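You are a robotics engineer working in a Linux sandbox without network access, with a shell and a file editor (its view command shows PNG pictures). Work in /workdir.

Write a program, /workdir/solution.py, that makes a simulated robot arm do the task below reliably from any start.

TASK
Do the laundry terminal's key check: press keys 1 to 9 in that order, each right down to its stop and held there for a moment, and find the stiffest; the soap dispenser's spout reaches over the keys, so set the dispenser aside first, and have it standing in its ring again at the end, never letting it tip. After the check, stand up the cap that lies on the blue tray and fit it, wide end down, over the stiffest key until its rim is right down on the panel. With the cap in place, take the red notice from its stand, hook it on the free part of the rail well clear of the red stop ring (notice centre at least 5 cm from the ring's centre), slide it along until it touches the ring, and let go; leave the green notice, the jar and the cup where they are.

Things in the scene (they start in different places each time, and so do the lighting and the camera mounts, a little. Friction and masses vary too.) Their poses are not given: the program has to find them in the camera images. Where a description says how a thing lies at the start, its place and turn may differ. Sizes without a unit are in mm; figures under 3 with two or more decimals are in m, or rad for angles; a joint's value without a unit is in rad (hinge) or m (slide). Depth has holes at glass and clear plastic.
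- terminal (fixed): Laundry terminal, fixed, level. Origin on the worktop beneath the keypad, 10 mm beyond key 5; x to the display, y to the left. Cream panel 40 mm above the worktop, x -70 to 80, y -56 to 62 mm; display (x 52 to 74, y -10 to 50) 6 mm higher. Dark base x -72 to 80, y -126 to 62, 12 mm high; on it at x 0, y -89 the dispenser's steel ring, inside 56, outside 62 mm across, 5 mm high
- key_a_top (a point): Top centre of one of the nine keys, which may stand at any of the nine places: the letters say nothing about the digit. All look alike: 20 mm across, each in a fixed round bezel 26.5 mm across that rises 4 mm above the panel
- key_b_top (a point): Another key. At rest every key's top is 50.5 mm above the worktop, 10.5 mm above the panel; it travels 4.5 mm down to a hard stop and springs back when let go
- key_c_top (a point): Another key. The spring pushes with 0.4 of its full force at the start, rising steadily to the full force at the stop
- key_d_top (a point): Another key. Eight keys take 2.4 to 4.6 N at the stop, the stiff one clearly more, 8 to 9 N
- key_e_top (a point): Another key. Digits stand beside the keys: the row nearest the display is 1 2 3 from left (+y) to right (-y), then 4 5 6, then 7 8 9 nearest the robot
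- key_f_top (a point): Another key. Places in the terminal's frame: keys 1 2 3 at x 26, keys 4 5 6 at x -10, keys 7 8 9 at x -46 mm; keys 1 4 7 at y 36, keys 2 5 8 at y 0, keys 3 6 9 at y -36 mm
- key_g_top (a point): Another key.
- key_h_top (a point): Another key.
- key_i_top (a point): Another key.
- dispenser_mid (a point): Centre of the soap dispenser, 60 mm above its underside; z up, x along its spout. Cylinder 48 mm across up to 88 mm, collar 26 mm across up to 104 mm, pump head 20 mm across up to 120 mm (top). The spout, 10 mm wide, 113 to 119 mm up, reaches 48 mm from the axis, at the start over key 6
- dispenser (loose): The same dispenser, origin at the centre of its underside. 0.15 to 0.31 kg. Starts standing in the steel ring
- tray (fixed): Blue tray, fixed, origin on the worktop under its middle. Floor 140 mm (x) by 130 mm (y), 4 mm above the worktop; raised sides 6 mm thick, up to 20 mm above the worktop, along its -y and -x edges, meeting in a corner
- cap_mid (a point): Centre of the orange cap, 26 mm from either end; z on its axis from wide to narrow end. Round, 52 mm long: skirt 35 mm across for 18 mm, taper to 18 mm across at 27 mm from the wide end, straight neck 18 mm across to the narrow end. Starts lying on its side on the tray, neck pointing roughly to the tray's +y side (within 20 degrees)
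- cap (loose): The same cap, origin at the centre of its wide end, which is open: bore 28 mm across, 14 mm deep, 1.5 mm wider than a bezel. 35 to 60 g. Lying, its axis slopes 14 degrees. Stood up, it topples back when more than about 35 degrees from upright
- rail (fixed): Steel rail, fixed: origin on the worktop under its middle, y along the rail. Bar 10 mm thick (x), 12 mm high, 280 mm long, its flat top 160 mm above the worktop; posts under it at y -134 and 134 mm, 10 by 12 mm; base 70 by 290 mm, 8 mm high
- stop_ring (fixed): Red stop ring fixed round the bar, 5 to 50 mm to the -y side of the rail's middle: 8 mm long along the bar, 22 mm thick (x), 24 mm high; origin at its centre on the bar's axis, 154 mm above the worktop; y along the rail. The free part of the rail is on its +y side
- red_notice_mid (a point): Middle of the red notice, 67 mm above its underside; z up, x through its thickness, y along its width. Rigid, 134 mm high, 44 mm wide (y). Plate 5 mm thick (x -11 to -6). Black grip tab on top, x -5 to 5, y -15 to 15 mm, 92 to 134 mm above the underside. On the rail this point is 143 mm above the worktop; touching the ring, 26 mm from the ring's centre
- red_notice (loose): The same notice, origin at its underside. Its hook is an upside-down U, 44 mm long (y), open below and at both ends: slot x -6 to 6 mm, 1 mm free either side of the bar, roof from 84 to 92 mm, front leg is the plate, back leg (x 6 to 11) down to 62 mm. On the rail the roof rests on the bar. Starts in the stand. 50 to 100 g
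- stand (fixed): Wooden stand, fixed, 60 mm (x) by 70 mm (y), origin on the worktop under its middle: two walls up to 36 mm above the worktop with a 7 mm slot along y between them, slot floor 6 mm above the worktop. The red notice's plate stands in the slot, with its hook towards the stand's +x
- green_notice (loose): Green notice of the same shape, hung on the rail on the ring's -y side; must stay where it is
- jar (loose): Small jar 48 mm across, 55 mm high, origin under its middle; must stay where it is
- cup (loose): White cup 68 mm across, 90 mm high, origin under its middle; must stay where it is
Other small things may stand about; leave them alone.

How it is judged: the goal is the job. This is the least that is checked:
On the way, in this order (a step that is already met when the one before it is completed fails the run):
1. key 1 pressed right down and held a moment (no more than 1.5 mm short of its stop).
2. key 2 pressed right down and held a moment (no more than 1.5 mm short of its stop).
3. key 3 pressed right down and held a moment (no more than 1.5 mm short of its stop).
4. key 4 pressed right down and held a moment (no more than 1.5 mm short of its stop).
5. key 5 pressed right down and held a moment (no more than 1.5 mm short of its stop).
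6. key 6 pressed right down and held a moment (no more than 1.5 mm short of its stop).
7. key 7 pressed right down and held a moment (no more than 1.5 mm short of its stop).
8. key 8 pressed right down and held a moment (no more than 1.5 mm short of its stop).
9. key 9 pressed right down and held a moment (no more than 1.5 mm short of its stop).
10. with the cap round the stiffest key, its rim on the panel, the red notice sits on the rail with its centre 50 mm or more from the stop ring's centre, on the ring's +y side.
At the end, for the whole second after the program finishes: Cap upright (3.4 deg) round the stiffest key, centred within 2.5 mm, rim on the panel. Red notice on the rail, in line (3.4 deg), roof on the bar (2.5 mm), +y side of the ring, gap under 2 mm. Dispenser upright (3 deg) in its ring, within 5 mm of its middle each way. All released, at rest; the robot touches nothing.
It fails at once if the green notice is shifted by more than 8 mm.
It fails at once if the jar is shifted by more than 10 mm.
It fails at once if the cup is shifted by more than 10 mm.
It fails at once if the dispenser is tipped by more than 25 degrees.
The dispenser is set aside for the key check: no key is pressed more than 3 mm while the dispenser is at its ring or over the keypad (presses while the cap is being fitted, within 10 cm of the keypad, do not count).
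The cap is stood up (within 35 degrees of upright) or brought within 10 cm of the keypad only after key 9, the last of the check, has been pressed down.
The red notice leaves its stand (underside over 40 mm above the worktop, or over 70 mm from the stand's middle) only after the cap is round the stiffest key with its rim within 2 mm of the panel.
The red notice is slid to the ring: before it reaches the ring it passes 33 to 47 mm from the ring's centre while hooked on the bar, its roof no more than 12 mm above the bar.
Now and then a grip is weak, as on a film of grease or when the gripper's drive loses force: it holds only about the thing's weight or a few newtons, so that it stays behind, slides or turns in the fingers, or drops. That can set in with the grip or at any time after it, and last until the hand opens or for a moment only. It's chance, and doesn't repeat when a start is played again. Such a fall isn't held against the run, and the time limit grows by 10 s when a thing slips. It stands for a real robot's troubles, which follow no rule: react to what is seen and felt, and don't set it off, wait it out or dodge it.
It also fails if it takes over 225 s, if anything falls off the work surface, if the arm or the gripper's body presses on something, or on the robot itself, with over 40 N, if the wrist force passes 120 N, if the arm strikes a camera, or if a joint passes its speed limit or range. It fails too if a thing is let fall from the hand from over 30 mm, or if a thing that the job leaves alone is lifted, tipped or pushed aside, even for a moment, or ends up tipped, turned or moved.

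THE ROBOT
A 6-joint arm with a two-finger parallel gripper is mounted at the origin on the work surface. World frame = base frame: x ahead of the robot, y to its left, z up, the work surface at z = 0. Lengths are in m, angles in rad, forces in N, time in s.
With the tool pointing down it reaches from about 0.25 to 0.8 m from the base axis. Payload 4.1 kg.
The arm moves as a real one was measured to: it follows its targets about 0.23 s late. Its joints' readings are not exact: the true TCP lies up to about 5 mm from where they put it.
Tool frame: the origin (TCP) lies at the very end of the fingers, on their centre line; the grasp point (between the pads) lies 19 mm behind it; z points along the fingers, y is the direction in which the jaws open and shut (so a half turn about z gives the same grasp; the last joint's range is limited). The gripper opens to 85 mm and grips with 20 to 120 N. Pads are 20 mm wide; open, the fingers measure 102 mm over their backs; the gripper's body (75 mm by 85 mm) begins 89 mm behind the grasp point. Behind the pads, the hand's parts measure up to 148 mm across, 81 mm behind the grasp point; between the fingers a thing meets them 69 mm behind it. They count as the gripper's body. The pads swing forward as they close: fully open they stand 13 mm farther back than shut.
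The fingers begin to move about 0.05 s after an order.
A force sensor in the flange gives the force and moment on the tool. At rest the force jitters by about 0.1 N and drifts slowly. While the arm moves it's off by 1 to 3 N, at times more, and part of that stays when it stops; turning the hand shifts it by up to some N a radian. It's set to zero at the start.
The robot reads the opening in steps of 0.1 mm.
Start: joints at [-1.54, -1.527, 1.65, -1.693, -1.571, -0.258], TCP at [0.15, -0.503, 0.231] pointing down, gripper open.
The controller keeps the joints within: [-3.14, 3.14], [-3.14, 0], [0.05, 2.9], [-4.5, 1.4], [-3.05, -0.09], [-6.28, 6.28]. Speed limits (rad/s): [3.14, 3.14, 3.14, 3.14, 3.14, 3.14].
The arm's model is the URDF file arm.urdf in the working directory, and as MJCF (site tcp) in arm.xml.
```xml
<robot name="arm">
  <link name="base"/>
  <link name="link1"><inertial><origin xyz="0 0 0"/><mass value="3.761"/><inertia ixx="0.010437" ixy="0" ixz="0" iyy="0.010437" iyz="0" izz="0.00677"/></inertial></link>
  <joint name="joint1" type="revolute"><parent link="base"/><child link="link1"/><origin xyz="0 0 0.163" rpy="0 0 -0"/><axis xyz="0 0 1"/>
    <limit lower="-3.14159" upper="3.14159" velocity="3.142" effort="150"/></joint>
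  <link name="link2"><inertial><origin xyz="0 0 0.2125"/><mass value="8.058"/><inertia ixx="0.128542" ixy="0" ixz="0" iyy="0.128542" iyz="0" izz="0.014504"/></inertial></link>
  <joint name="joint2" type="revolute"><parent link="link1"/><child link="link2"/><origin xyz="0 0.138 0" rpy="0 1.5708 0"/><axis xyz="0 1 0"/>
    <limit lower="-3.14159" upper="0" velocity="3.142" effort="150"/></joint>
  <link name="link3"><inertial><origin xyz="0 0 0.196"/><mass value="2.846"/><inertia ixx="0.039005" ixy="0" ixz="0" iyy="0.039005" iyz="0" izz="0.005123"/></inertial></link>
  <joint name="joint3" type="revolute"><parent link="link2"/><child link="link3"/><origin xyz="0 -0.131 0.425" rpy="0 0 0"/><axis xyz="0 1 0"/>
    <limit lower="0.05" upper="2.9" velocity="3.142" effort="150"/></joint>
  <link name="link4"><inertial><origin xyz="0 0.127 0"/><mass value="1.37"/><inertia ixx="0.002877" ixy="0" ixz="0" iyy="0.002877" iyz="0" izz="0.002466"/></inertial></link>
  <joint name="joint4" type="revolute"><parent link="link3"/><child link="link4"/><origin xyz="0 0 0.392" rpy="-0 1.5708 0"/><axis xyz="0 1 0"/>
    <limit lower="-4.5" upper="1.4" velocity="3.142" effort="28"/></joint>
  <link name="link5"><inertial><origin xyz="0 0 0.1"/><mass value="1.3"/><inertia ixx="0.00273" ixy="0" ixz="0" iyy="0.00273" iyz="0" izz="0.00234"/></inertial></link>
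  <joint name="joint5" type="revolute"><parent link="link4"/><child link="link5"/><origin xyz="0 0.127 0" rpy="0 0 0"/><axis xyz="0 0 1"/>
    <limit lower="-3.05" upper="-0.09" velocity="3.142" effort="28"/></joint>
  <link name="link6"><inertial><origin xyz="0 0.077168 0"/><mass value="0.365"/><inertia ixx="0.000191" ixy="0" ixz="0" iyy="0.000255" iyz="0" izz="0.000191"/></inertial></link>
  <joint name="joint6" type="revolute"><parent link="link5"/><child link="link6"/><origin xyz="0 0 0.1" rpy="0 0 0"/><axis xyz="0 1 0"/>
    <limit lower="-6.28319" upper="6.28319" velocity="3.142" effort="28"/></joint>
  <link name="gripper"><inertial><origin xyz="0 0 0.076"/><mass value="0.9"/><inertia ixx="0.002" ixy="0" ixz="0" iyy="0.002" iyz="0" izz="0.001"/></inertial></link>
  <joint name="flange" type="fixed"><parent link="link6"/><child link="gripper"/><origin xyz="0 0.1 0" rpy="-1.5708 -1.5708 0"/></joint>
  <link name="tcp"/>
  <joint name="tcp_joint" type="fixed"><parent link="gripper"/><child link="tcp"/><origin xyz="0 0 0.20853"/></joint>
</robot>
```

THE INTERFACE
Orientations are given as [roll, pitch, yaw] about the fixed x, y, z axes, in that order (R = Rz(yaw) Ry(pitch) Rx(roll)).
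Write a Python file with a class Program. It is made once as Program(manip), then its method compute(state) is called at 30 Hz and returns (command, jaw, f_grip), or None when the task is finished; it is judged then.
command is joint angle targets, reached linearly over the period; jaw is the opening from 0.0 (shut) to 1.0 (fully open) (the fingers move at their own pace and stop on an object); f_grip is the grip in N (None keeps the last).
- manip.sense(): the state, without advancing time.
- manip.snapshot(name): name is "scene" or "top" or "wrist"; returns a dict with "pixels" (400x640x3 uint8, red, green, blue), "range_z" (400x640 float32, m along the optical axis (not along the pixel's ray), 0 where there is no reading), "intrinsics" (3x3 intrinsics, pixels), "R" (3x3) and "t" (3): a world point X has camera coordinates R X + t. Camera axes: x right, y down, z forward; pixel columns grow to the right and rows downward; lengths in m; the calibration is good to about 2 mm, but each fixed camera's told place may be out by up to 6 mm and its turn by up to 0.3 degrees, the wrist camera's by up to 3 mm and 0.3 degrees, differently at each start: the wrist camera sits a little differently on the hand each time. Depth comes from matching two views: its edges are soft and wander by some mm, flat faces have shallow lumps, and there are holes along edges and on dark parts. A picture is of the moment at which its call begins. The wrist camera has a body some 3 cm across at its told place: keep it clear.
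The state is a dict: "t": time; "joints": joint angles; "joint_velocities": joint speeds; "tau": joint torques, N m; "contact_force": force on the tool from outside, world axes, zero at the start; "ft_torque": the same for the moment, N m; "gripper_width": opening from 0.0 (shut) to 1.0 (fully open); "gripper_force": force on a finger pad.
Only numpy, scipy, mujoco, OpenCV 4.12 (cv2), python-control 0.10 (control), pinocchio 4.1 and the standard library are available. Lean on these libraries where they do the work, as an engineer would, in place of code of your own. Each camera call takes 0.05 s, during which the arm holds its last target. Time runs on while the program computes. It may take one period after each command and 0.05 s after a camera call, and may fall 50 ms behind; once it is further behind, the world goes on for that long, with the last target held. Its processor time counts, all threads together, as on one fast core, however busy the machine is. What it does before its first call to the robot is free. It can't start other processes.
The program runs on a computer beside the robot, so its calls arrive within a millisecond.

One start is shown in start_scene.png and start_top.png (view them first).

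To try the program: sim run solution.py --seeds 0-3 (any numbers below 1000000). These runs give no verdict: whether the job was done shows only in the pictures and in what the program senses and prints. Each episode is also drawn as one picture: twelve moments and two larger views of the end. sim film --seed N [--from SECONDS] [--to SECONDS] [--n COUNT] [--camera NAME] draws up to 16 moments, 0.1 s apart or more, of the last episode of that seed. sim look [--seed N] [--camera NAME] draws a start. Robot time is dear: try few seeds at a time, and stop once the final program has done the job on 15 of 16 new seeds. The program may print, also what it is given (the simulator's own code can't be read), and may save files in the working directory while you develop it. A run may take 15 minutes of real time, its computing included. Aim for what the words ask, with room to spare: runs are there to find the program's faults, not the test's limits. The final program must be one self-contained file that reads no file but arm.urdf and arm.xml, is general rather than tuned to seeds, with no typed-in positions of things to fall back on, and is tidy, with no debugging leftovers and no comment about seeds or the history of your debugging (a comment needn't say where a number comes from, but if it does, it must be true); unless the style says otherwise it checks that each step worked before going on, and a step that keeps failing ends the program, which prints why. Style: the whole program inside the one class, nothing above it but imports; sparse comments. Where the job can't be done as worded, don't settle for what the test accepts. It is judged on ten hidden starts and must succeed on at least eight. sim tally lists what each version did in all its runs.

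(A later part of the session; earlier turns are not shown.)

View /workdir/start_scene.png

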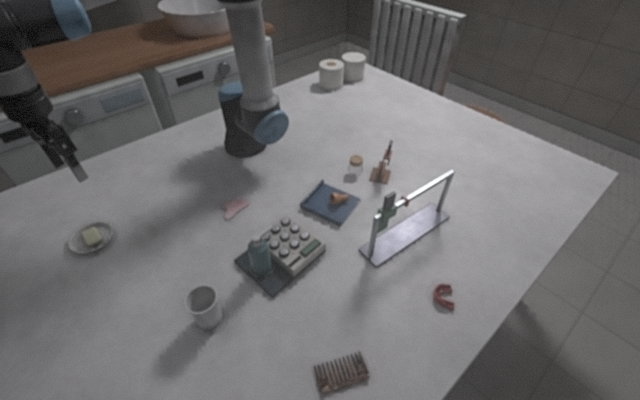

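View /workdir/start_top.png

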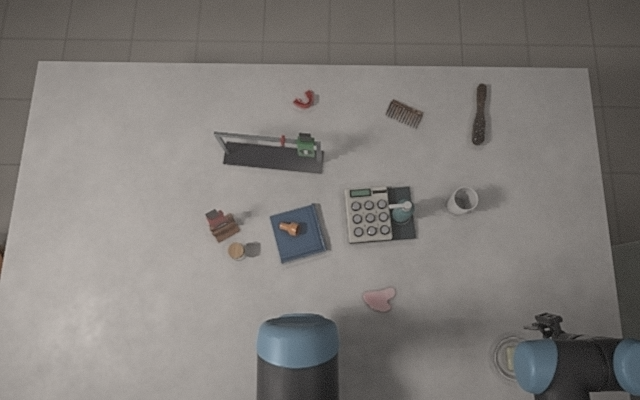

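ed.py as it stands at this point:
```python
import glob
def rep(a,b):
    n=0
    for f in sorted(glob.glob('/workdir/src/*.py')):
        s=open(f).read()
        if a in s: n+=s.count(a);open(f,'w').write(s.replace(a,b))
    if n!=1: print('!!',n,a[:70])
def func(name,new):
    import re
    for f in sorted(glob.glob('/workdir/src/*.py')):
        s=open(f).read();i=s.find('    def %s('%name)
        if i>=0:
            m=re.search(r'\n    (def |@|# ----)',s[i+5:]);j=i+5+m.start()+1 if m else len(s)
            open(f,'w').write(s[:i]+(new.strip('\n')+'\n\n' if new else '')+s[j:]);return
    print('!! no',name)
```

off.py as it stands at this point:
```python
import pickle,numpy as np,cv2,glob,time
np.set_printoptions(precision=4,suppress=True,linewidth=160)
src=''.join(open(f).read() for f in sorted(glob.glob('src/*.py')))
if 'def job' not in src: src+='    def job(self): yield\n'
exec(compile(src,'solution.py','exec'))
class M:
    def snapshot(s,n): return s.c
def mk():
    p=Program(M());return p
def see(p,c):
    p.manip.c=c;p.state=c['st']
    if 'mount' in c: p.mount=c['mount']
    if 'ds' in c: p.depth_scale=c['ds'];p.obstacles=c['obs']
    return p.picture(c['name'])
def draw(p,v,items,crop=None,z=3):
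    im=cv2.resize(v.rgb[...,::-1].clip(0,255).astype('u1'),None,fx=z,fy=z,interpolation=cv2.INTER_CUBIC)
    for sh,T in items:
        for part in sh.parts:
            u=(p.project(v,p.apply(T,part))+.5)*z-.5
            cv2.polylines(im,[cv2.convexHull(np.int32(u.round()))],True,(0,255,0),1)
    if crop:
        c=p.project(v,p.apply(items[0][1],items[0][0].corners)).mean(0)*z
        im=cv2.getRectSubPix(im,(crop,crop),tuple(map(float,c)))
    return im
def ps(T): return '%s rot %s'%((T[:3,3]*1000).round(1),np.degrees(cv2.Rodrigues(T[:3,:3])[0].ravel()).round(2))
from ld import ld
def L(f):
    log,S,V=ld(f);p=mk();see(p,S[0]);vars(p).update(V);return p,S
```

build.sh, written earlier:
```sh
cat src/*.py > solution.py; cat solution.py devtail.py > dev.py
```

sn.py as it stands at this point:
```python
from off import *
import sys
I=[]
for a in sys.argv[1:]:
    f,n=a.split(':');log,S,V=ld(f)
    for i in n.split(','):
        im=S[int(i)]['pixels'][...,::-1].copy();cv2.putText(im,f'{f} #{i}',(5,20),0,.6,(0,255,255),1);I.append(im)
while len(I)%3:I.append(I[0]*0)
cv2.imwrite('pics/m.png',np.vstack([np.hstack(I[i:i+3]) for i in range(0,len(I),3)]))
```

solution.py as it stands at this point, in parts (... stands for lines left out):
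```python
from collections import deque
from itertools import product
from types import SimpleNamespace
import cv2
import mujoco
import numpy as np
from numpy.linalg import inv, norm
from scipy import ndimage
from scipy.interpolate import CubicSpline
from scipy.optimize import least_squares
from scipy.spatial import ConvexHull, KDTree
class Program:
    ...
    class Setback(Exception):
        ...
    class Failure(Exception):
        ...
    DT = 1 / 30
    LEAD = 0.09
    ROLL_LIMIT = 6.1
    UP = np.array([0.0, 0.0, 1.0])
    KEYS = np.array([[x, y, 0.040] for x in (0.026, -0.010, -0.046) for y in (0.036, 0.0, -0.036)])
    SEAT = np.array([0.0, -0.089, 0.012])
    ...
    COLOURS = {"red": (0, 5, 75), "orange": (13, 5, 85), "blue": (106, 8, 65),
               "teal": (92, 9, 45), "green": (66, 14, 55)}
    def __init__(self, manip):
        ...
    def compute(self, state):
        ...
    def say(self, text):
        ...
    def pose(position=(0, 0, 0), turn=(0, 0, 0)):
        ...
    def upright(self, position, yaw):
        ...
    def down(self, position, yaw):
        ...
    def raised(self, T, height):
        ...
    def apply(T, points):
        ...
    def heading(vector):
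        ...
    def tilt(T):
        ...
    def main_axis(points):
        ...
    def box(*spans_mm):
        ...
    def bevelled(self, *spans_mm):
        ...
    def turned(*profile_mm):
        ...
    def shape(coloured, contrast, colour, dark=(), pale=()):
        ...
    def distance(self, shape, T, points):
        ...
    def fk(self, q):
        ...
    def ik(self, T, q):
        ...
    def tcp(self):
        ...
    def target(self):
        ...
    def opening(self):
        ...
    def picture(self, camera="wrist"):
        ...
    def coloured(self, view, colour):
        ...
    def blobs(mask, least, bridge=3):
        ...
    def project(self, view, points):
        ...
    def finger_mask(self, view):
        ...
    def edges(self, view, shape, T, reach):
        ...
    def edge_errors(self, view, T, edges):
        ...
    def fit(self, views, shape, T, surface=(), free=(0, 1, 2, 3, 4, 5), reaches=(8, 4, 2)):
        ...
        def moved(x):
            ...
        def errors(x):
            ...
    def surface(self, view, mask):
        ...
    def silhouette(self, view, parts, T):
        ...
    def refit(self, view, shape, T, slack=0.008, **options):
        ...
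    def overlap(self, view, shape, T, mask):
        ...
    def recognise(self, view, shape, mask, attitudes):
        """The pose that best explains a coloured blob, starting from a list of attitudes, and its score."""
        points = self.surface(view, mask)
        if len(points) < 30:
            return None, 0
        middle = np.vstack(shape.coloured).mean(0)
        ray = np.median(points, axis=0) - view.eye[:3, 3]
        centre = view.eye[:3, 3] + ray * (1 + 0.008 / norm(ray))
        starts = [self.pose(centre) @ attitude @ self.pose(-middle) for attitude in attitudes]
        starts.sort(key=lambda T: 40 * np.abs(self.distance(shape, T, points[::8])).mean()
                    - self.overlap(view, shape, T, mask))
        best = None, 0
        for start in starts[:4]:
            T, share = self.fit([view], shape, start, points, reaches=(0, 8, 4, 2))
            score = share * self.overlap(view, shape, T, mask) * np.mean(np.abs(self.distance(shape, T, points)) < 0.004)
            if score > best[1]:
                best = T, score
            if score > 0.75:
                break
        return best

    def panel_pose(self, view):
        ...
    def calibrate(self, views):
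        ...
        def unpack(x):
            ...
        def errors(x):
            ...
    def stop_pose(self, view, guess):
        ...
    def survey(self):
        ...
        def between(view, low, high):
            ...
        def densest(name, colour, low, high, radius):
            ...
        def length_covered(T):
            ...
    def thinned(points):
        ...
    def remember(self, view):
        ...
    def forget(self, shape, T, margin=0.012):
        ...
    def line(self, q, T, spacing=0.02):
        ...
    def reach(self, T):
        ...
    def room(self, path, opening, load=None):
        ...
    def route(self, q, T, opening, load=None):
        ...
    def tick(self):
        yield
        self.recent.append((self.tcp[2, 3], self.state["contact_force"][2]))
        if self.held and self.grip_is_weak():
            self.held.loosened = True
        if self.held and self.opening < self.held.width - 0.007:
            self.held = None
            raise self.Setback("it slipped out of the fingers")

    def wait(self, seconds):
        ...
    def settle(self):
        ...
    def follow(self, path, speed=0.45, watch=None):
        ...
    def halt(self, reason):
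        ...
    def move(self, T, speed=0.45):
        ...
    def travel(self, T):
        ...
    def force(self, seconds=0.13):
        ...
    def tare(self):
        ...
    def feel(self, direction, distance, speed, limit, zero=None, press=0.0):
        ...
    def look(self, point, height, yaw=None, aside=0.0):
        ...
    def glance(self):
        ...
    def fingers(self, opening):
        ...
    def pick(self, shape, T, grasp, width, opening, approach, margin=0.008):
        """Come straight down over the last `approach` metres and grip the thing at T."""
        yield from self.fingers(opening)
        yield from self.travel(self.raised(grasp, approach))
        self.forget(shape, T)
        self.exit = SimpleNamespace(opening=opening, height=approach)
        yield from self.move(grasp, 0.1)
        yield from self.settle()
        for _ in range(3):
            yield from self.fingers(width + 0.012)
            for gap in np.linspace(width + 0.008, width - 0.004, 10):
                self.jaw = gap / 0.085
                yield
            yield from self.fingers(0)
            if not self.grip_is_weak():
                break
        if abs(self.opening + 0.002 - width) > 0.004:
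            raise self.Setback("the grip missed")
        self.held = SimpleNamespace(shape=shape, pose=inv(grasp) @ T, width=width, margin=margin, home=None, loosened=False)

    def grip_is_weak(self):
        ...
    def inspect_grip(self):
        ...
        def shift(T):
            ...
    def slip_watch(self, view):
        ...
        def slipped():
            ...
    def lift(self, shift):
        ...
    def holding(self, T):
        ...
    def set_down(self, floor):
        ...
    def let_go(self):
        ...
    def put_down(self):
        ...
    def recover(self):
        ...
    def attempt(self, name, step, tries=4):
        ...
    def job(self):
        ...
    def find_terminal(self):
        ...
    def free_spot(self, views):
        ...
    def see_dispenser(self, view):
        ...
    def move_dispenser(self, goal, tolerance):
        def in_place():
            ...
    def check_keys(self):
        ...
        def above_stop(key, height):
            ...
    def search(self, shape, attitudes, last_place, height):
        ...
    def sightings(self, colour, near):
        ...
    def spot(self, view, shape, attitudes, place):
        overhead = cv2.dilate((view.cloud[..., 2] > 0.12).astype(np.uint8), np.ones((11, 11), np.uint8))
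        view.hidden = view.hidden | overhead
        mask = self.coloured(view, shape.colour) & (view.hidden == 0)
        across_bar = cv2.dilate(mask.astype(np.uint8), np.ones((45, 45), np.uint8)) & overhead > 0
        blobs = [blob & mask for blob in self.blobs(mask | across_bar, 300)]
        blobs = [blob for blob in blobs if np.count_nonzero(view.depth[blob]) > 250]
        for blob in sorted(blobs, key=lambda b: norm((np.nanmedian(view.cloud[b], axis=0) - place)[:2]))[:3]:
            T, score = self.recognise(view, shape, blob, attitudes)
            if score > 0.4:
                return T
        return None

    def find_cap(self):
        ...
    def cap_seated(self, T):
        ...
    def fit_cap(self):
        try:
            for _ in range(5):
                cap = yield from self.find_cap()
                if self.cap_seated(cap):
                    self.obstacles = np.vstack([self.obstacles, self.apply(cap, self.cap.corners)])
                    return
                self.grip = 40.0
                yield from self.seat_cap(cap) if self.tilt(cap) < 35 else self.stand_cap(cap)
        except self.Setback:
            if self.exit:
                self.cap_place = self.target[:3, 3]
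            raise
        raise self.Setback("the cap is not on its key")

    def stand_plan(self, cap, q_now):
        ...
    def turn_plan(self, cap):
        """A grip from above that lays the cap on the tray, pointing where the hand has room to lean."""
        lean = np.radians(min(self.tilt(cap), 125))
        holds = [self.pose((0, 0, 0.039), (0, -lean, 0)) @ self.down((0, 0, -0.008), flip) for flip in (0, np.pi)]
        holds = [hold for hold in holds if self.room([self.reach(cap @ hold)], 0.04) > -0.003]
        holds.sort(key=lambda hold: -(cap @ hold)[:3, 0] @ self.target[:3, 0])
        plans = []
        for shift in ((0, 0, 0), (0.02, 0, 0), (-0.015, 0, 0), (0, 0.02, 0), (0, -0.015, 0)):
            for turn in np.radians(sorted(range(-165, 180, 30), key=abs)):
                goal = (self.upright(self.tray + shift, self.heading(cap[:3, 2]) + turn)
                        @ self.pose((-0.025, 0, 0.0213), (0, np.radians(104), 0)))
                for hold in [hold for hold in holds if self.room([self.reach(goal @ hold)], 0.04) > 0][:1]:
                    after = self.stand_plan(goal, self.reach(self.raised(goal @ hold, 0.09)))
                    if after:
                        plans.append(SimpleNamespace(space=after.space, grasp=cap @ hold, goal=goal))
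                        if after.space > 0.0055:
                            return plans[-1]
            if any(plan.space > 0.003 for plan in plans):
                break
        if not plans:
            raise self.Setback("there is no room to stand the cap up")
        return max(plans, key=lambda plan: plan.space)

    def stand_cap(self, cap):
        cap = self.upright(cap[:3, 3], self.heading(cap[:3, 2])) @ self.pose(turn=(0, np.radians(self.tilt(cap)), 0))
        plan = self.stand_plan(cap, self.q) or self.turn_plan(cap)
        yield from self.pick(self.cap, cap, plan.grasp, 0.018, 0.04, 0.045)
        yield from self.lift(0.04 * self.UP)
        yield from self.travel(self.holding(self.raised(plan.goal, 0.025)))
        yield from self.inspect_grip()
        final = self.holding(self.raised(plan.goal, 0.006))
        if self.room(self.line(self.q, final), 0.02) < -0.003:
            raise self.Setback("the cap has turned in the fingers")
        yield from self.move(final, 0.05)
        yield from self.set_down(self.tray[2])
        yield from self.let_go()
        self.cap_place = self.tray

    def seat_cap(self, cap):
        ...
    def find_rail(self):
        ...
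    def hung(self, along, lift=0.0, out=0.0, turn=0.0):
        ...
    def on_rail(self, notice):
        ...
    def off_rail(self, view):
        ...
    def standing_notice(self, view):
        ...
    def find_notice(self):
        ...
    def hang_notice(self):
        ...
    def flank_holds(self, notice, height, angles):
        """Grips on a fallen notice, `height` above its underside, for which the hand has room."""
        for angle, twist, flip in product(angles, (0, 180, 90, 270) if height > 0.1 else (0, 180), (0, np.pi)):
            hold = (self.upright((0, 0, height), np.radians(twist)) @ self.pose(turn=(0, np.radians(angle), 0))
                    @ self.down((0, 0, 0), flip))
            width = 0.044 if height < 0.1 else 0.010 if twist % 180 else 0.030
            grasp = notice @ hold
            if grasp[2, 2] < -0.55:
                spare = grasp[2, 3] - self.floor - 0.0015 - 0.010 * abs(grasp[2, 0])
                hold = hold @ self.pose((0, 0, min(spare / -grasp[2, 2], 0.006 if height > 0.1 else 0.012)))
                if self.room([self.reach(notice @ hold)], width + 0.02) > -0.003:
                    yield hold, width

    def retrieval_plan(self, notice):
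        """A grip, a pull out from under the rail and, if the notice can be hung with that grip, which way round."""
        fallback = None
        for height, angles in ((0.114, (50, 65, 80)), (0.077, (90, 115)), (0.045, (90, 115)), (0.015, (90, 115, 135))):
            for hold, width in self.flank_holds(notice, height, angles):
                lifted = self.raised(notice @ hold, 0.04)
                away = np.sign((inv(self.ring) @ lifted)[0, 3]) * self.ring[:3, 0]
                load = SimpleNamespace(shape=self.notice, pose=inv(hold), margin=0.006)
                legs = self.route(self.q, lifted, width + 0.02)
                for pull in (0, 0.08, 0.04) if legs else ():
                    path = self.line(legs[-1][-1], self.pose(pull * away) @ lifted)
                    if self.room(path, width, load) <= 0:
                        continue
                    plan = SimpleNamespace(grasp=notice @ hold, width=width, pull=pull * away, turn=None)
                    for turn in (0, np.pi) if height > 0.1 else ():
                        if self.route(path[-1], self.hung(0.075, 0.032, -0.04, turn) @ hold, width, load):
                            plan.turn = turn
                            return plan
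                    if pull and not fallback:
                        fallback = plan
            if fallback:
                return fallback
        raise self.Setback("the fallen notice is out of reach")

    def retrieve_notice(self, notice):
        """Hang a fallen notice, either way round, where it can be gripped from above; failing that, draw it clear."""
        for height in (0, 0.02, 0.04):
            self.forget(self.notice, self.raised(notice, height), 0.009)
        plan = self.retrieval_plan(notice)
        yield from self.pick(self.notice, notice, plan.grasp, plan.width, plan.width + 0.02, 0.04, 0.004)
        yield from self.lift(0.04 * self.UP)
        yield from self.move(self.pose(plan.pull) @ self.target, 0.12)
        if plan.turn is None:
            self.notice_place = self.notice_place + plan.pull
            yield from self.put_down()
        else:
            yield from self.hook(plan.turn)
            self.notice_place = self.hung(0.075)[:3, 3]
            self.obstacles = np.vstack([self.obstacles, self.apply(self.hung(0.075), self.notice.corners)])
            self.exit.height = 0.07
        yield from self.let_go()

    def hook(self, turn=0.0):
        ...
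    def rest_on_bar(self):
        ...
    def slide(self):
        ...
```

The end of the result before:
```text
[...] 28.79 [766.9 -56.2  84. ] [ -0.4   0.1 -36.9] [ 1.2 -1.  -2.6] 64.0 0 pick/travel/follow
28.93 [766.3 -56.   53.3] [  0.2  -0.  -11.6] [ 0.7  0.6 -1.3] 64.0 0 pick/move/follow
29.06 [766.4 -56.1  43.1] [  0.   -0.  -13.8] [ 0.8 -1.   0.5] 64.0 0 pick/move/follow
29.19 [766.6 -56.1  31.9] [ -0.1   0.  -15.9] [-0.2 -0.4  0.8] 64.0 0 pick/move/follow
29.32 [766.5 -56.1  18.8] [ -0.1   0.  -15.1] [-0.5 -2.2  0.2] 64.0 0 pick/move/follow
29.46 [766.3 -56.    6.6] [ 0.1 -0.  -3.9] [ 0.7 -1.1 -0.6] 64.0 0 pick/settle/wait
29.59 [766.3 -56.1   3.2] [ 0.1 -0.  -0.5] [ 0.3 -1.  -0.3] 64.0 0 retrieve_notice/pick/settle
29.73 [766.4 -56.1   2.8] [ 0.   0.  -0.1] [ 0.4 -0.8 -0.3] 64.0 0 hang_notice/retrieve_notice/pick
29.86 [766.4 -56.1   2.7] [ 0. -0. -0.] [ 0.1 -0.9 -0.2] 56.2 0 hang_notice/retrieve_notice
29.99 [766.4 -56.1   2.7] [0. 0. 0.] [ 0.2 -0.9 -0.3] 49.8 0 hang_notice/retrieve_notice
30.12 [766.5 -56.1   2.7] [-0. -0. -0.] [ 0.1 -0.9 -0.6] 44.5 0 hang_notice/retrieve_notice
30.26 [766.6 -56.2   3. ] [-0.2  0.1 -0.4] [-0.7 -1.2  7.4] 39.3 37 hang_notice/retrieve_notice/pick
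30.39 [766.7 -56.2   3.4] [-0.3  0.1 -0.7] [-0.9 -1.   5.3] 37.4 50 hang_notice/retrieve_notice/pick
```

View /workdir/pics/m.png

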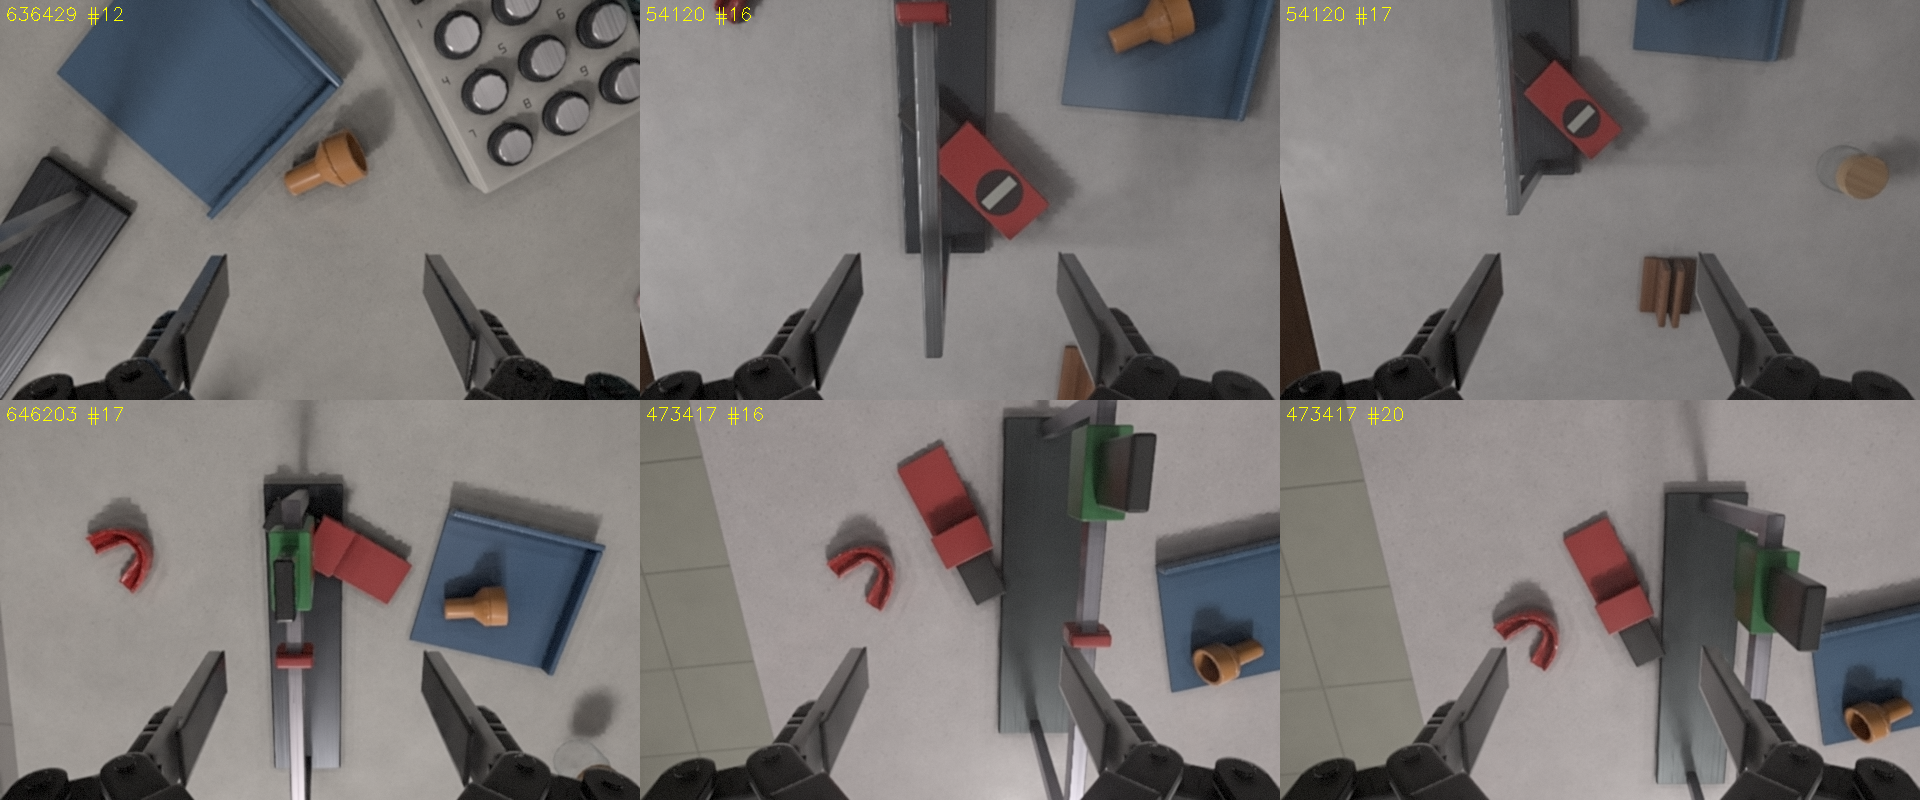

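```bash
cd /workdir; python - <<'E'
from ed import *
rep("blobs = [blob & mask for blob in self.blobs(mask | across_bar, 300)]","blobs = [ndimage.binary_fill_holes(blob) & (view.hidden == 0) for blob in self.blobs(mask | across_bar, 300)]")
rep("            if score > 0.4:\n                return T","            if score > 0.33:\n                return T")
rep("if abs(self.opening + 0.002 - width) > 0.004:","if not 0.65 * width < self.opening < width + 0.003 or self.opening < width - 0.01:")
rep("pose=inv(grasp) @ T, width=width, margin=margin, home=None, loosened=False)","pose=inv(grasp) @ T, margin=margin, home=None, loosened=False,\n                                    width=min(self.opening, width - 0.003))")
rep("self.held.width - 0.007","self.held.width - 0.004")
func('retrieval_plan','''
    def retrieval_plan(self, notice):
        """A grip, a pull out from under the rail and, if the notice can be hung with that grip, which way round."""
        for height, angles in ((0.114, (50, 65, 80)), (0.077, (90, 115)), (0.045, (90, 115)), (0.015, (90, 115, 135))):
            drags = []
            for hold, width in self.flank_holds(notice, height, angles):
                grasp, lifted = notice @ hold, self.raised(notice @ hold, 0.04)
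                away = np.sign((inv(self.ring) @ grasp)[0, 3]) * self.ring[:3, 0]
                load = SimpleNamespace(shape=self.notice, pose=inv(hold), margin=0.006)
                legs = self.route(self.q, lifted, width + 0.016)
                for pull in (0, 0.08, 0.04) if legs else ():
                    plan = SimpleNamespace(grasp=grasp, width=width, lift=0.04, pull=pull * away, turn=None)
                    path = self.line(legs[-1][-1], self.pose(plan.pull) @ lifted)
                    if self.room(path, width, load) > 0:
                        for plan.turn in (0, np.pi) if height > 0.1 else ():
                            if self.route(path[-1], self.hung(0.075, 0.032, -0.04, plan.turn) @ hold, width, load):
                                return plan
                    plan.lift, plan.turn = 0.02, None
                    if pull and self.room([self.reach(self.pose(plan.pull) @ self.raised(grasp, plan.lift))], width) > -0.003:
                        drags.append(plan)
            if drags:
                return drags[0]
        raise self.Setback("the fallen notice is out of reach")
''')
rep('''plan.width + 0.02, 0.04, 0.004)
        yield from self.lift(0.04 * self.UP)''','''plan.width + 0.016, 0.04, 0.004)
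        yield from self.move(self.raised(self.target, plan.lift), 0.06)''')
rep("[self.reach(notice @ hold)], width + 0.02)","[self.reach(notice @ hold)], width + 0.016)")
rep('''        holds.sort(key=lambda hold: -(cap''','''        if not holds:
            return None
        holds.sort(key=lambda hold: -(cap''')
rep('''        plan = self.stand_plan(cap, self.q) or self.turn_plan(cap)
''','''        plan = self.stand_plan(cap, self.q) or self.turn_plan(cap)
        if plan is None:
            return (yield from self.roll_cap(cap))
''')
rep('''    def stand_cap(self, cap):''','''    def roll_cap(self, cap):
        """Roll the cap under a fingertip, away from whatever leaves no room beside its neck."""
        def crowding(side):
            return np.sum(norm(self.obstacles - self.apply(cap, [0, 0.03 * side, 0.039]), axis=1) < 0.045)

        away = min((1, -1), key=crowding) * cap[:3, 1]
        corners = self.apply(cap, self.cap.corners)
        top = corners[corners[:, 2].argmax()]
        yaw = self.heading(away if away @ self.target[:3, 0] > 0 else -away)
        yield from self.fingers(0)
        yield from self.travel(self.down(top - 0.007 * away + 0.008 * self.UP, yaw))
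        yield from self.feel(-self.UP, 0.016, 0.008, 3.5, press=0.0003)
        yield from self.move(self.pose(0.03 * away) @ self.target, 0.04)
        yield from self.move(self.raised(self.target, 0.03))

    def stand_cap(self, cap):''')
rep("            for _ in range(5):\n                cap =","            for _ in range(7):\n                cap =")
E
cat > t10.py <<'E'
from off import *
p,S=L('54120');ims=[]
att=[p.upright((0, 0, 0), np.radians(yaw)) @ p.pose(turn=(0, np.radians(tilt), 0))@ p.upright((0, 0, 0), np.radians(roll)) for yaw, (tilt, roll) in product(range(0, 360, 20), [(90, 0), (78, 180), (90, 90), (90, 270)])]
for f,i in (('54120',12),('54120',16),('646203',17),('473417',16)):
    p,S=L(f);v=see(p,S[i]);p.remember(v);p.q=p.state['joints'];p.floor=v.floor
    r=p.recognise
    def rr(*a):
        x=r(*a);print('score',x[1]);return x
    p.recognise=rr
    N=p.spot(v,p.notice,att,v.tcp[:3,3])
    if N is None: continue
    print(N[2]);ims.append(draw(p,v,[(p.notice,N)],450,2))
    for h in (0,.02,.04): p.forget(p.notice,p.raised(N,h),.009)
    try: q=p.retrieval_plan(N);print(q.width,q.pull,q.turn,q.grasp[2])
    except p.Setback as e: print(e)
cv2.imwrite('pics/m.png',np.hstack(ims))
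E
OMP_NUM_THREADS=1 python t10.py
```

View /workdir/pics/m.png

```text
score 0.19900791781264868
score 0.3169849942704866
score 0.0022965201604574557
score 0.6497341590041908
[-0.97    0.0451  0.2388 -0.0025]
0.044 [-0.0398 -0.0036 -0.    ] None [-0.2388  0.0451 -0.97    0.0027]
score 0.6934613547089646
[-0.9701  0.0011  0.2429 -0.0101]
0.044 [ 0.0398 -0.0043  0.    ] None [ 0.6301 -0.0011 -0.7765  0.0065]
```

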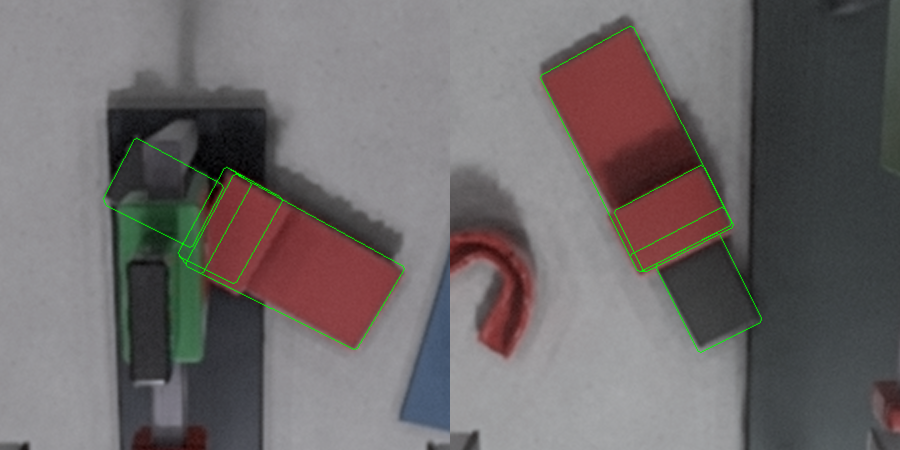

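```bash
cd /workdir; python - <<'E'
from ed import *
rep("[(90, 0), (78, 180), (90, 90), (90, 270)]","[(90, 180), (73, 0), (90, 90), (90, 270)]")
rep("for start in starts[:4]:","for start in starts[:6]:")
E
sed -i 's/(90, 0), (78, 180)/(90, 180), (73, 0)/' t10.py; OMP_NUM_THREADS=1 python t10.py
sh build.sh; (cat dev.py; echo "PLAN={54120:('note','hook/travel',32,.0014),646203:('note','hook/follow',3,.0026),473417:('note','hook/travel',30,-.0011),636429:('cap','seat_cap/travel',30,.0021)}"; cat inj.py) > devi.py;  time sim run devi.py --seeds 0,1,3,4 > out.txt; grep -v 'score 0.[0-2]' out.txt
```

```text
score 0.31288548680799233
score 0.3170686610535225
score 0.002337316793513711
score 0.333661730503511
[-0.9949 -0.0242 -0.0982  0.0266]
0.03 [-0.0398 -0.0036 -0.    ] 0 [ 0.7147 -0.0242 -0.699   0.0112]
score 0.5371593779496233
[-0.9675 -0.0113  0.2525 -0.0116]
0.044 [ 0.0398 -0.0043  0.    ] None [ 0.6377  0.0113 -0.7702  0.0066]
seed 0: ran (70.04 s, 0.96 s of it while the program computed)
  peaks (forces smoothed over 0.04 s; joint_speed as a share of its limit): {'wrist_N': 13.85, 'joint_speed': 0.65}
  printed:
    [  6.8 s] #5 mount [ 1.1 -2.5  0.3] r[-0.4  0.1  0. ] term [ 482.1 -189.4    0.9] r[  0.1   0.1 -12.8]
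    [  8.4 s] #6 recog [604.3   2.2  23.2] tilt 103.9 hd -13 score 0.80
    [ 13.3 s] #7 grip d [-0.   0.7 -2. ] r[0. 0. 0.] w 14.1 f 40
    [ 17.2 s] #8 grip d [-0.3  0.2  0.1] r[0. 0. 0.] w 14.1 f 40
    [ 19.2 s] #8 feel True 2.2 of 6.0
    [ 22.1 s] #9 recog [590.6 -49.3   2.8] tilt 0.9 hd 1 score 0.81
    [ 25.7 s] #10 grip d [-0.3  0.5 -0.3] r[0. 0. 0.] w 14.8 f 39
    [ 26.7 s] #10 INJECT DROP
    [ 27.2 s] #10 fitting the cap: it slipped out of the fingers
    [ 28.9 s] #11 recog [503.7 -54.    7.8] tilt 44.7 hd -73 score 0.34
    [ 30.1 s] #12 recog [504.6 -77.   19. ] tilt 104.3 hd 82 score 0.79
    [ 36.1 s] #13 recog [488.7 -72.7  18.8] tilt 103.3 hd 71 score 0.86
    [ 40.7 s] #14 grip d [-0.2  0.6 -1.8] r[0. 0. 0.] w 14.4 f 40
    [ 42.2 s] #15 grip d [-6.6  1.3  0.8] r[-0.   7.7  0. ] w 14.4 f 40
    [ 44.4 s] #15 feel True 0.8 of 6.0
    [ 46.2 s] #16 recog [572.7 -59.9  23. ] tilt 103.4 hd 26 score 0.83
    [ 50.6 s] #17 grip d [-0.4  0.5 -0.7] r[0. 0. 0.] w 14.1 f 40
    [ 54.2 s] #18 grip d [ 0.4  0.3 -0.4] r[0. 0. 0.] w 14.1 f 40
    [ 56.2 s] #18 feel True 2.3 of 6.0
    [ 59.0 s] #19 recog [590.1 -49.    2.3] tilt 3.2 hd 1 score 0.80
    [ 62.7 s] #20 grip d [-0.7  0.3  0.3] r[0. 0. 0.] w 14.8 f 39
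    [ 64.3 s] #21 grip d [ 0.  -0.2 -0.5] r[0. 0. 0.] w 14.8 f 39
    [ 67.2 s] #21 feel True 6.7 of 8.0
    [ 68.6 s] #22 recog [ 480.  -151.6   38.5] tilt 0.6 hd -20 score 0.77
    [ 68.6 s] #22 seat miss [-0.1  0.1 -0.4] mountz 2.4
    [ 68.6 s] #22 done
    data/r_636429.pkl 23 snaps; wall 238 in snaps 21 compute 2.0
seed 1: ran (39.48 s, 1.7 s of it while the program computed)
  peaks (forces smoothed over 0.04 s; joint_speed as a share of its limit): {'wrist_N': 3.86, 'joint_speed': 0.66}
  printed:
    [  6.9 s] #5 mount [0.8 0.4 0.1] r[-0.1  0.   0. ] term [ 568.6 -180.8    0.3] r[ 0.1  0.  10.8]
    [ 10.4 s] #6 ring [666.4  73.  152.1] r[ 0.   0.  -1.6]
    [ 11.4 s] #7 ring [665.9  73.1 152.4] r[ 0.   0.  -1.1]
    [ 14.2 s] #9 on_rail? [-136.5  276.4  -70.8] r[ 0.5  3.5 -4.6]
    [ 17.7 s] #10 grip d [  1.1   4.8 -13.3] r[1.9 0.  0. ] w 10.1 f 2
    [ 17.7 s] #10 hanging the notice: the grip does not hold
    [ 19.6 s] #10 feel False 8.9 of 8.9
    [ 22.0 s] #12 on_rail? [-135.7  275.9  -71. ] r[ 0.2  3.2 -4.1]
    [ 25.4 s] #13 grip d [0.7 0.9 0.7] r[0. 0. 0.] w 7.6 f 50
    [ 26.0 s] #13 on_rail? [-135.7  275.9  -71. ] r[ 0.2  3.2 -4.1]
    [ 27.0 s] #13 INJECT DROP
    [ 27.5 s] #13 hanging the notice: it slipped out of the fingers
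    [ 31.8 s] #16 on_rail? [-19.3 135.5 -69.1] r[ -12.8    5.4 -173.2]
    [ 32.3 s] #16 hanging the notice: there is no clear way
    [ 34.6 s] #18 recog [684.6 164.2  45. ] tilt 107.3 hd 133 score 0.33
    [ 36.1 s] #21 recog [682.5 166.5  22.1] tilt 89.3 hd 132 score 0.56
    [ 37.9 s] #22 recog [605.1 250.5  13.7] tilt 84.1 hd -48 score 0.38
    [ 37.9 s] #22 hanging the notice: the fallen notice is out of reach
    [ 37.9 s] #22 stopped: hanging the notice failed 4 times
    data/r_54120.pkl 23 snaps; wall 134 in snaps 18 compute 2.5
seed 3: ran (62.55 s, 7.57 s of it while the program computed)
  peaks (forces smoothed over 0.04 s; joint_speed as a share of its limit): {'wrist_N': 8.03, 'joint_speed': 0.66}
  printed:
    [  7.0 s] #5 mount [-0.6 -1.8  0.2] r[-0.3  0.1  0. ] term [ 576.6 -225.5    1.4] r[0.1 0.  1.4]
    [ 10.3 s] #6 ring [663.8  41.1 152. ] r[0.  0.  5.8]
    [ 11.2 s] #7 ring [664.   40.9 152.1] r[0.  0.  5.2]
    [ 14.1 s] #9 on_rail? [-247.2  253.5  -70.7] r[  0.3   3.3 -11.4]
    [ 17.6 s] #10 grip d [0.8 1.  0. ] r[0. 0. 0.] w 7.6 f 49
    [ 18.3 s] #10 on_rail? [-247.2  253.5  -70.7] r[  0.3   3.3 -11.4]
    [ 20.5 s] #11 grip d [-0.6 -0.1  0.2] r[0. 0. 0.] w 7.6 f 49
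    [ 20.6 s] #11 INJECT DROP
    [ 21.1 s] #11 hanging the notice: it slipped out of the fingers
    [ 26.1 s] #16 recog [704.9 115.9   3.4] tilt 78.7 hd -66 score 0.30
    [ 27.4 s] #17 recog [705.  114.3   1.3] tilt 77.4 hd -66 score 0.34
    [ 29.3 s] #18 recog [704.3 114.7   1.5] tilt 77.4 hd -66 score 0.30
    [ 31.7 s] #19 recog [704.8 111.    6.8] tilt 85.0 hd -67 score 0.39
    [ 33.6 s] #20 recog [704.5 114.5   2.2] tilt 78.2 hd -67 score 0.30
    [ 33.6 s] #20 hanging the notice: it is nowhere to be seen
    [ 36.4 s] #22 recog [760.5 -10.6  -0.1] tilt 76.6 hd 116 score 0.39
    [ 39.2 s] #26 recog [703.7 114.    1.7] tilt 77.4 hd -66 score 0.32
    [ 40.7 s] #27 recog [704.7 112.9   6.3] tilt 84.5 hd -66 score 0.34
    [ 42.2 s] #28 recog [704.8 113.4   3.5] tilt 79.2 hd -66 score 0.31
    [ 44.1 s] #29 recog [706.7 111.6   4.5] tilt 79.4 hd -66 score 0.35
    [ 45.9 s] #30 recog [705.8 110.1   6.8] tilt 84.9 hd -66 score 0.35
    [ 50.5 s] #30 hanging the notice: the grip missed
    [ 53.4 s] #32 recog [704.5 114.3   1.7] tilt 78.0 hd -67 score 0.32
    [ 55.1 s] #35 recog [706.8 107.6   6.7] tilt 84.4 hd -67 score 0.40
    [ 56.5 s] #36 recog [706.5 107.5   7.1] tilt 84.9 hd -67 score 0.39
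    [ 60.7 s] #36 hanging the notice: the grip missed
    [ 61.2 s] #36 stopped: hanging the notice failed 4 times
    data/r_646203.pkl 37 snaps; wall 227 in snaps 36 compute 9.4
seed 4: ran (34.58 s, 1.49 s of it while the program computed)
  peaks (forces smoothed over 0.04 s; joint_speed as a share of its limit): {'wrist_N': 3.42, 'joint_speed': 0.66}
  printed:
    [  6.7 s] #5 mount [-0.9 -1.6  0.2] r[-0.1  0.1  0. ] term [ 456.4 -271.8   -2.3] r[  0.2  -0.  -11.1]
    [ 10.2 s] #6 ring [678.   39.9 152.1] r[ 0.   0.  -6.2]
    [ 11.2 s] #7 ring [677.7  40.2 152.2] r[ 0.  0. -6.]
    [ 14.4 s] #9 on_rail? [-214.8  307.3  -71.1] r[-0.3  3.4 32.1]
    [ 17.9 s] #10 grip d [  0.1   0.3 -14.1] r[-0.4  0.   0. ] w 9.9 f 2
    [ 17.9 s] #10 hanging the notice: the grip does not hold
    [ 19.4 s] #10 feel False 8.3 of 8.3
    [ 22.4 s] #12 on_rail? [-215.1  306.3  -70.6] r[-0.8  3.6 32.6]
    [ 25.9 s] #13 grip d [ 0.4  0.8 -0. ] r[0. 0. 0.] w 7.6 f 50
    [ 26.5 s] #13 on_rail? [-215.1  306.3  -70.6] r[-0.8  3.6 32.6]
    [ 27.5 s] #13 INJECT DROP
    [ 28.0 s] #13 hanging the notice: it slipped out of the fingers
    [ 30.4 s] #15 recog [620.5 273.5  14.4] tilt 90.4 hd -19 score 0.51
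    [ 31.6 s] #16 recog [623.8 274.5  14.1] tilt 89.6 hd -19 score 0.50
    [ 31.6 s] #16 hanging the notice: the fallen notice is out of reach
    [ 32.8 s] #18 recog [623.6 274.5  14.1] tilt 89.7 hd -19 score 0.53
    [ 32.8 s] #18 hanging the notice: the fallen notice is out of reach
    [ 32.8 s] #18 stopped: hanging the notice failed 4 times
    data/r_473417.pkl 19 snaps; wall 121 in snaps 15 compute 2.0
seed 0 drawn, picture: /workdir/pics/film_26_0.png
seed 1 drawn, picture: /workdir/pics/film_26_1.png
seed 3 drawn, picture: /workdir/pics/film_26_3.png
seed 4 drawn, picture: /workdir/pics/film_26_4.png
4 run

real	4m15.989s
user	0m0.079s
sys	0m0.018s
```

```bash
cd /workdir; python - <<'E'
from ed import *
func('recognise','''
    def range_errors(self, view, shape, T, points):
        """How far each point lies behind the model's near side, along its ray; infinite where the ray misses."""
        eye = self.apply(inv(T), view.eye[:3, 3])
        rays = self.apply(inv(T), points) - eye
        nearest = np.full(len(points), np.inf)
        for faces in shape.faces:
            slope = rays @ faces[:, :3].T + 1e-12
            crossing = -(faces[:, :3] @ eye + faces[:, 3]) / slope
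            entry, leave = np.where(slope < 0, crossing, 0).max(1), np.where(slope > 0, crossing, np.inf).min(1)
            nearest = np.minimum(nearest, np.where(entry < leave, entry, np.inf))
        return (1 - nearest) * norm(rays, axis=1)

    def recognise(self, view, shape, mask, attitudes):
        """The pose that best explains a coloured blob, starting from a list of attitudes, and its score."""
        points = self.surface(view, mask)
        if len(points) < 30:
            return None, 0
        centre, points = points.mean(0), points[::len(points) // 200 + 1]
        ray = (centre - view.eye[:3, 3]) / norm(centre - view.eye[:3, 3])
        middle = np.percentile(np.vstack(shape.coloured), [0, 100], axis=0).mean(0)

        def ranged(T):
            errors = self.range_errors(view, shape, T, points)
            return self.pose(np.median(np.r_[0, errors[np.isfinite(errors)]]) * ray) @ T

        def agreement(T, points):
            return np.exp(-(self.range_errors(view, shape, T, points) / 0.004) ** 2).sum() / (len(points) + 1)

        def score(T):
            covered = self.surface(view, self.silhouette(view, shape.parts, T))[::15]
            return self.overlap(view, shape, T, mask) * min(agreement(T, points), agreement(T, covered))

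        starts = [ranged(self.pose(centre) @ attitude @ self.pose(-middle)) for attitude in attitudes]
        starts = sorted(starts, key=lambda T: -agreement(T, points))[:16]
        best = None, 0
        for T in sorted(starts, key=score, reverse=True)[:4]:
            T, _ = self.fit([view], shape, T, points, reaches=(12, 8))
            T, _ = self.fit([view], shape, ranged(T), points, reaches=(6, 3, 2))
            best = max(best, (T, score(T)), key=lambda result: result[1])
            if best[1] > 0.75:
                break
        return best
''')
rep("score > 0.33","score > 0.5")
E
cat > t10.py <<'E'
from off import *
p,S=L('54120');ims=[]
att=[p.upright((0, 0, 0), np.radians(yaw)) @ p.pose(turn=(0, np.radians(tilt), 0))@ p.upright((0, 0, 0), np.radians(roll)) for yaw, (tilt, roll) in product(range(0, 360, 20), [(90, 180), (73, 0), (90, 90), (90, 270)])]
catt=[p.upright((0, 0, 0), np.radians(yaw)) @ p.pose(turn=(0, np.radians(tilt), 0)) for tilt, yaw in [(0, 0), (180, 0), *product([104], range(0, 360, 30))]]
def tap(p):
    r=p.recognise
    def rr(*a):
        t=time.time();x=r(*a);print('[%.2f %.1fs]'%(x[1],time.time()-t),end=' ');return x
    p.recognise=rr
for f,i in (('54120',18),('54120',22),('646203',17),('646203',19),('646203',36),('473417',15),('473417',16),('54120',21)):
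    p,S=L(f);v=see(p,S[i]);p.remember(v);p.q=p.state['joints'];p.floor=v.floor;tap(p)
    N=p.spot(v,p.notice,att,v.tcp[:3,3])
    if N is None: print();ims.append(cv2.resize(S[i]['pixels'][...,::-1],(450,450)));continue
    print(N[2],end=' ');ims.append(draw(p,v,[(p.notice,N)],450,2))
    for h in (0,.02,.04): p.forget(p.notice,p.raised(N,h),.009)
    try: q=p.retrieval_plan(N);print(q.width,q.pull,q.turn,q.grasp[2])
    except p.Setback as e: print(e)
cv2.imwrite('pics/m.png',np.vstack([np.hstack(ims[:4]),np.hstack(ims[4:])]))
for f,I in (('636429',(6,9,12,13,16,19,22)),('452627',(10,13,16,19)),('925574',(10,13,16,19))):
    p,S=L(f);tap(p)
    for i in I:
        v=see(p,S[i]);T=p.spot(v,p.cap,catt,v.tcp[:3,3]);print(T is not None and (T[:3,3],p.tilt(T).round(1)))
E
OMP_NUM_THREADS=1 python t10.py
```

View /workdir/pics/m.png

```text
[0.50 1.1s] [ 0.9998  0.0173 -0.0048  0.0348] the fallen notice is out of reach
[0.59 1.0s] [ 0.9997 -0.0242  0.0006  0.0346] the fallen notice is out of reach
[0.46 1.0s] [0.09 1.1s] 
[0.51 0.9s] [ 0.9996 -0.0287 -0.0086  0.0272] 0.03 [0.0398 0.0037 0.    ] None [ 0.6491  0.0287 -0.7602  0.0216]
[0.47 0.9s] [0.05 1.3s] 
[0.30 1.3s] 
[0.32 1.1s] 
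[0.47 1.0s] 
[0.64 0.9s] (array([0.6042, 0.0021, 0.0231]), np.float64(103.7))
[0.63 1.0s] (array([ 0.5906, -0.0493,  0.0028]), np.float64(0.9))
[0.61 0.9s] (array([ 0.5046, -0.077 ,  0.0191]), np.float64(104.4))
[0.76 0.3s] (array([ 0.4884, -0.0727,  0.0187]), np.float64(102.7))
[0.75 0.9s] (array([ 0.5727, -0.0598,  0.023 ]), np.float64(103.4))
[0.59 0.9s] (array([ 0.59  , -0.049 ,  0.0023]), np.float64(3.5))
[0.67 1.0s] (array([ 0.4801, -0.1517,  0.0384]), np.float64(0.3))
[0.67 0.9s] (array([0.521 , 0.0819, 0.0231]), np.float64(103.6))
[0.62 1.0s] (array([0.5195, 0.0025, 0.0234]), np.float64(105.3))
[0.62 1.1s] (array([0.5093, 0.0246, 0.0028]), np.float64(0.9))
[0.70 1.1s] (array([ 0.5934, -0.1681,  0.0387]), np.float64(1.9))
[0.64 1.0s] (array([0.5401, 0.0309, 0.0234]), np.float64(104.3))
[0.59 1.0s] (array([ 0.5092, -0.0077,  0.0232]), np.float64(104.8))
[0.65 1.0s] (array([0.5179, 0.0168, 0.0024]), np.float64(0.6))
[0.73 1.0s] (array([ 0.6098, -0.2191,  0.0385]), np.float64(0.5))
```

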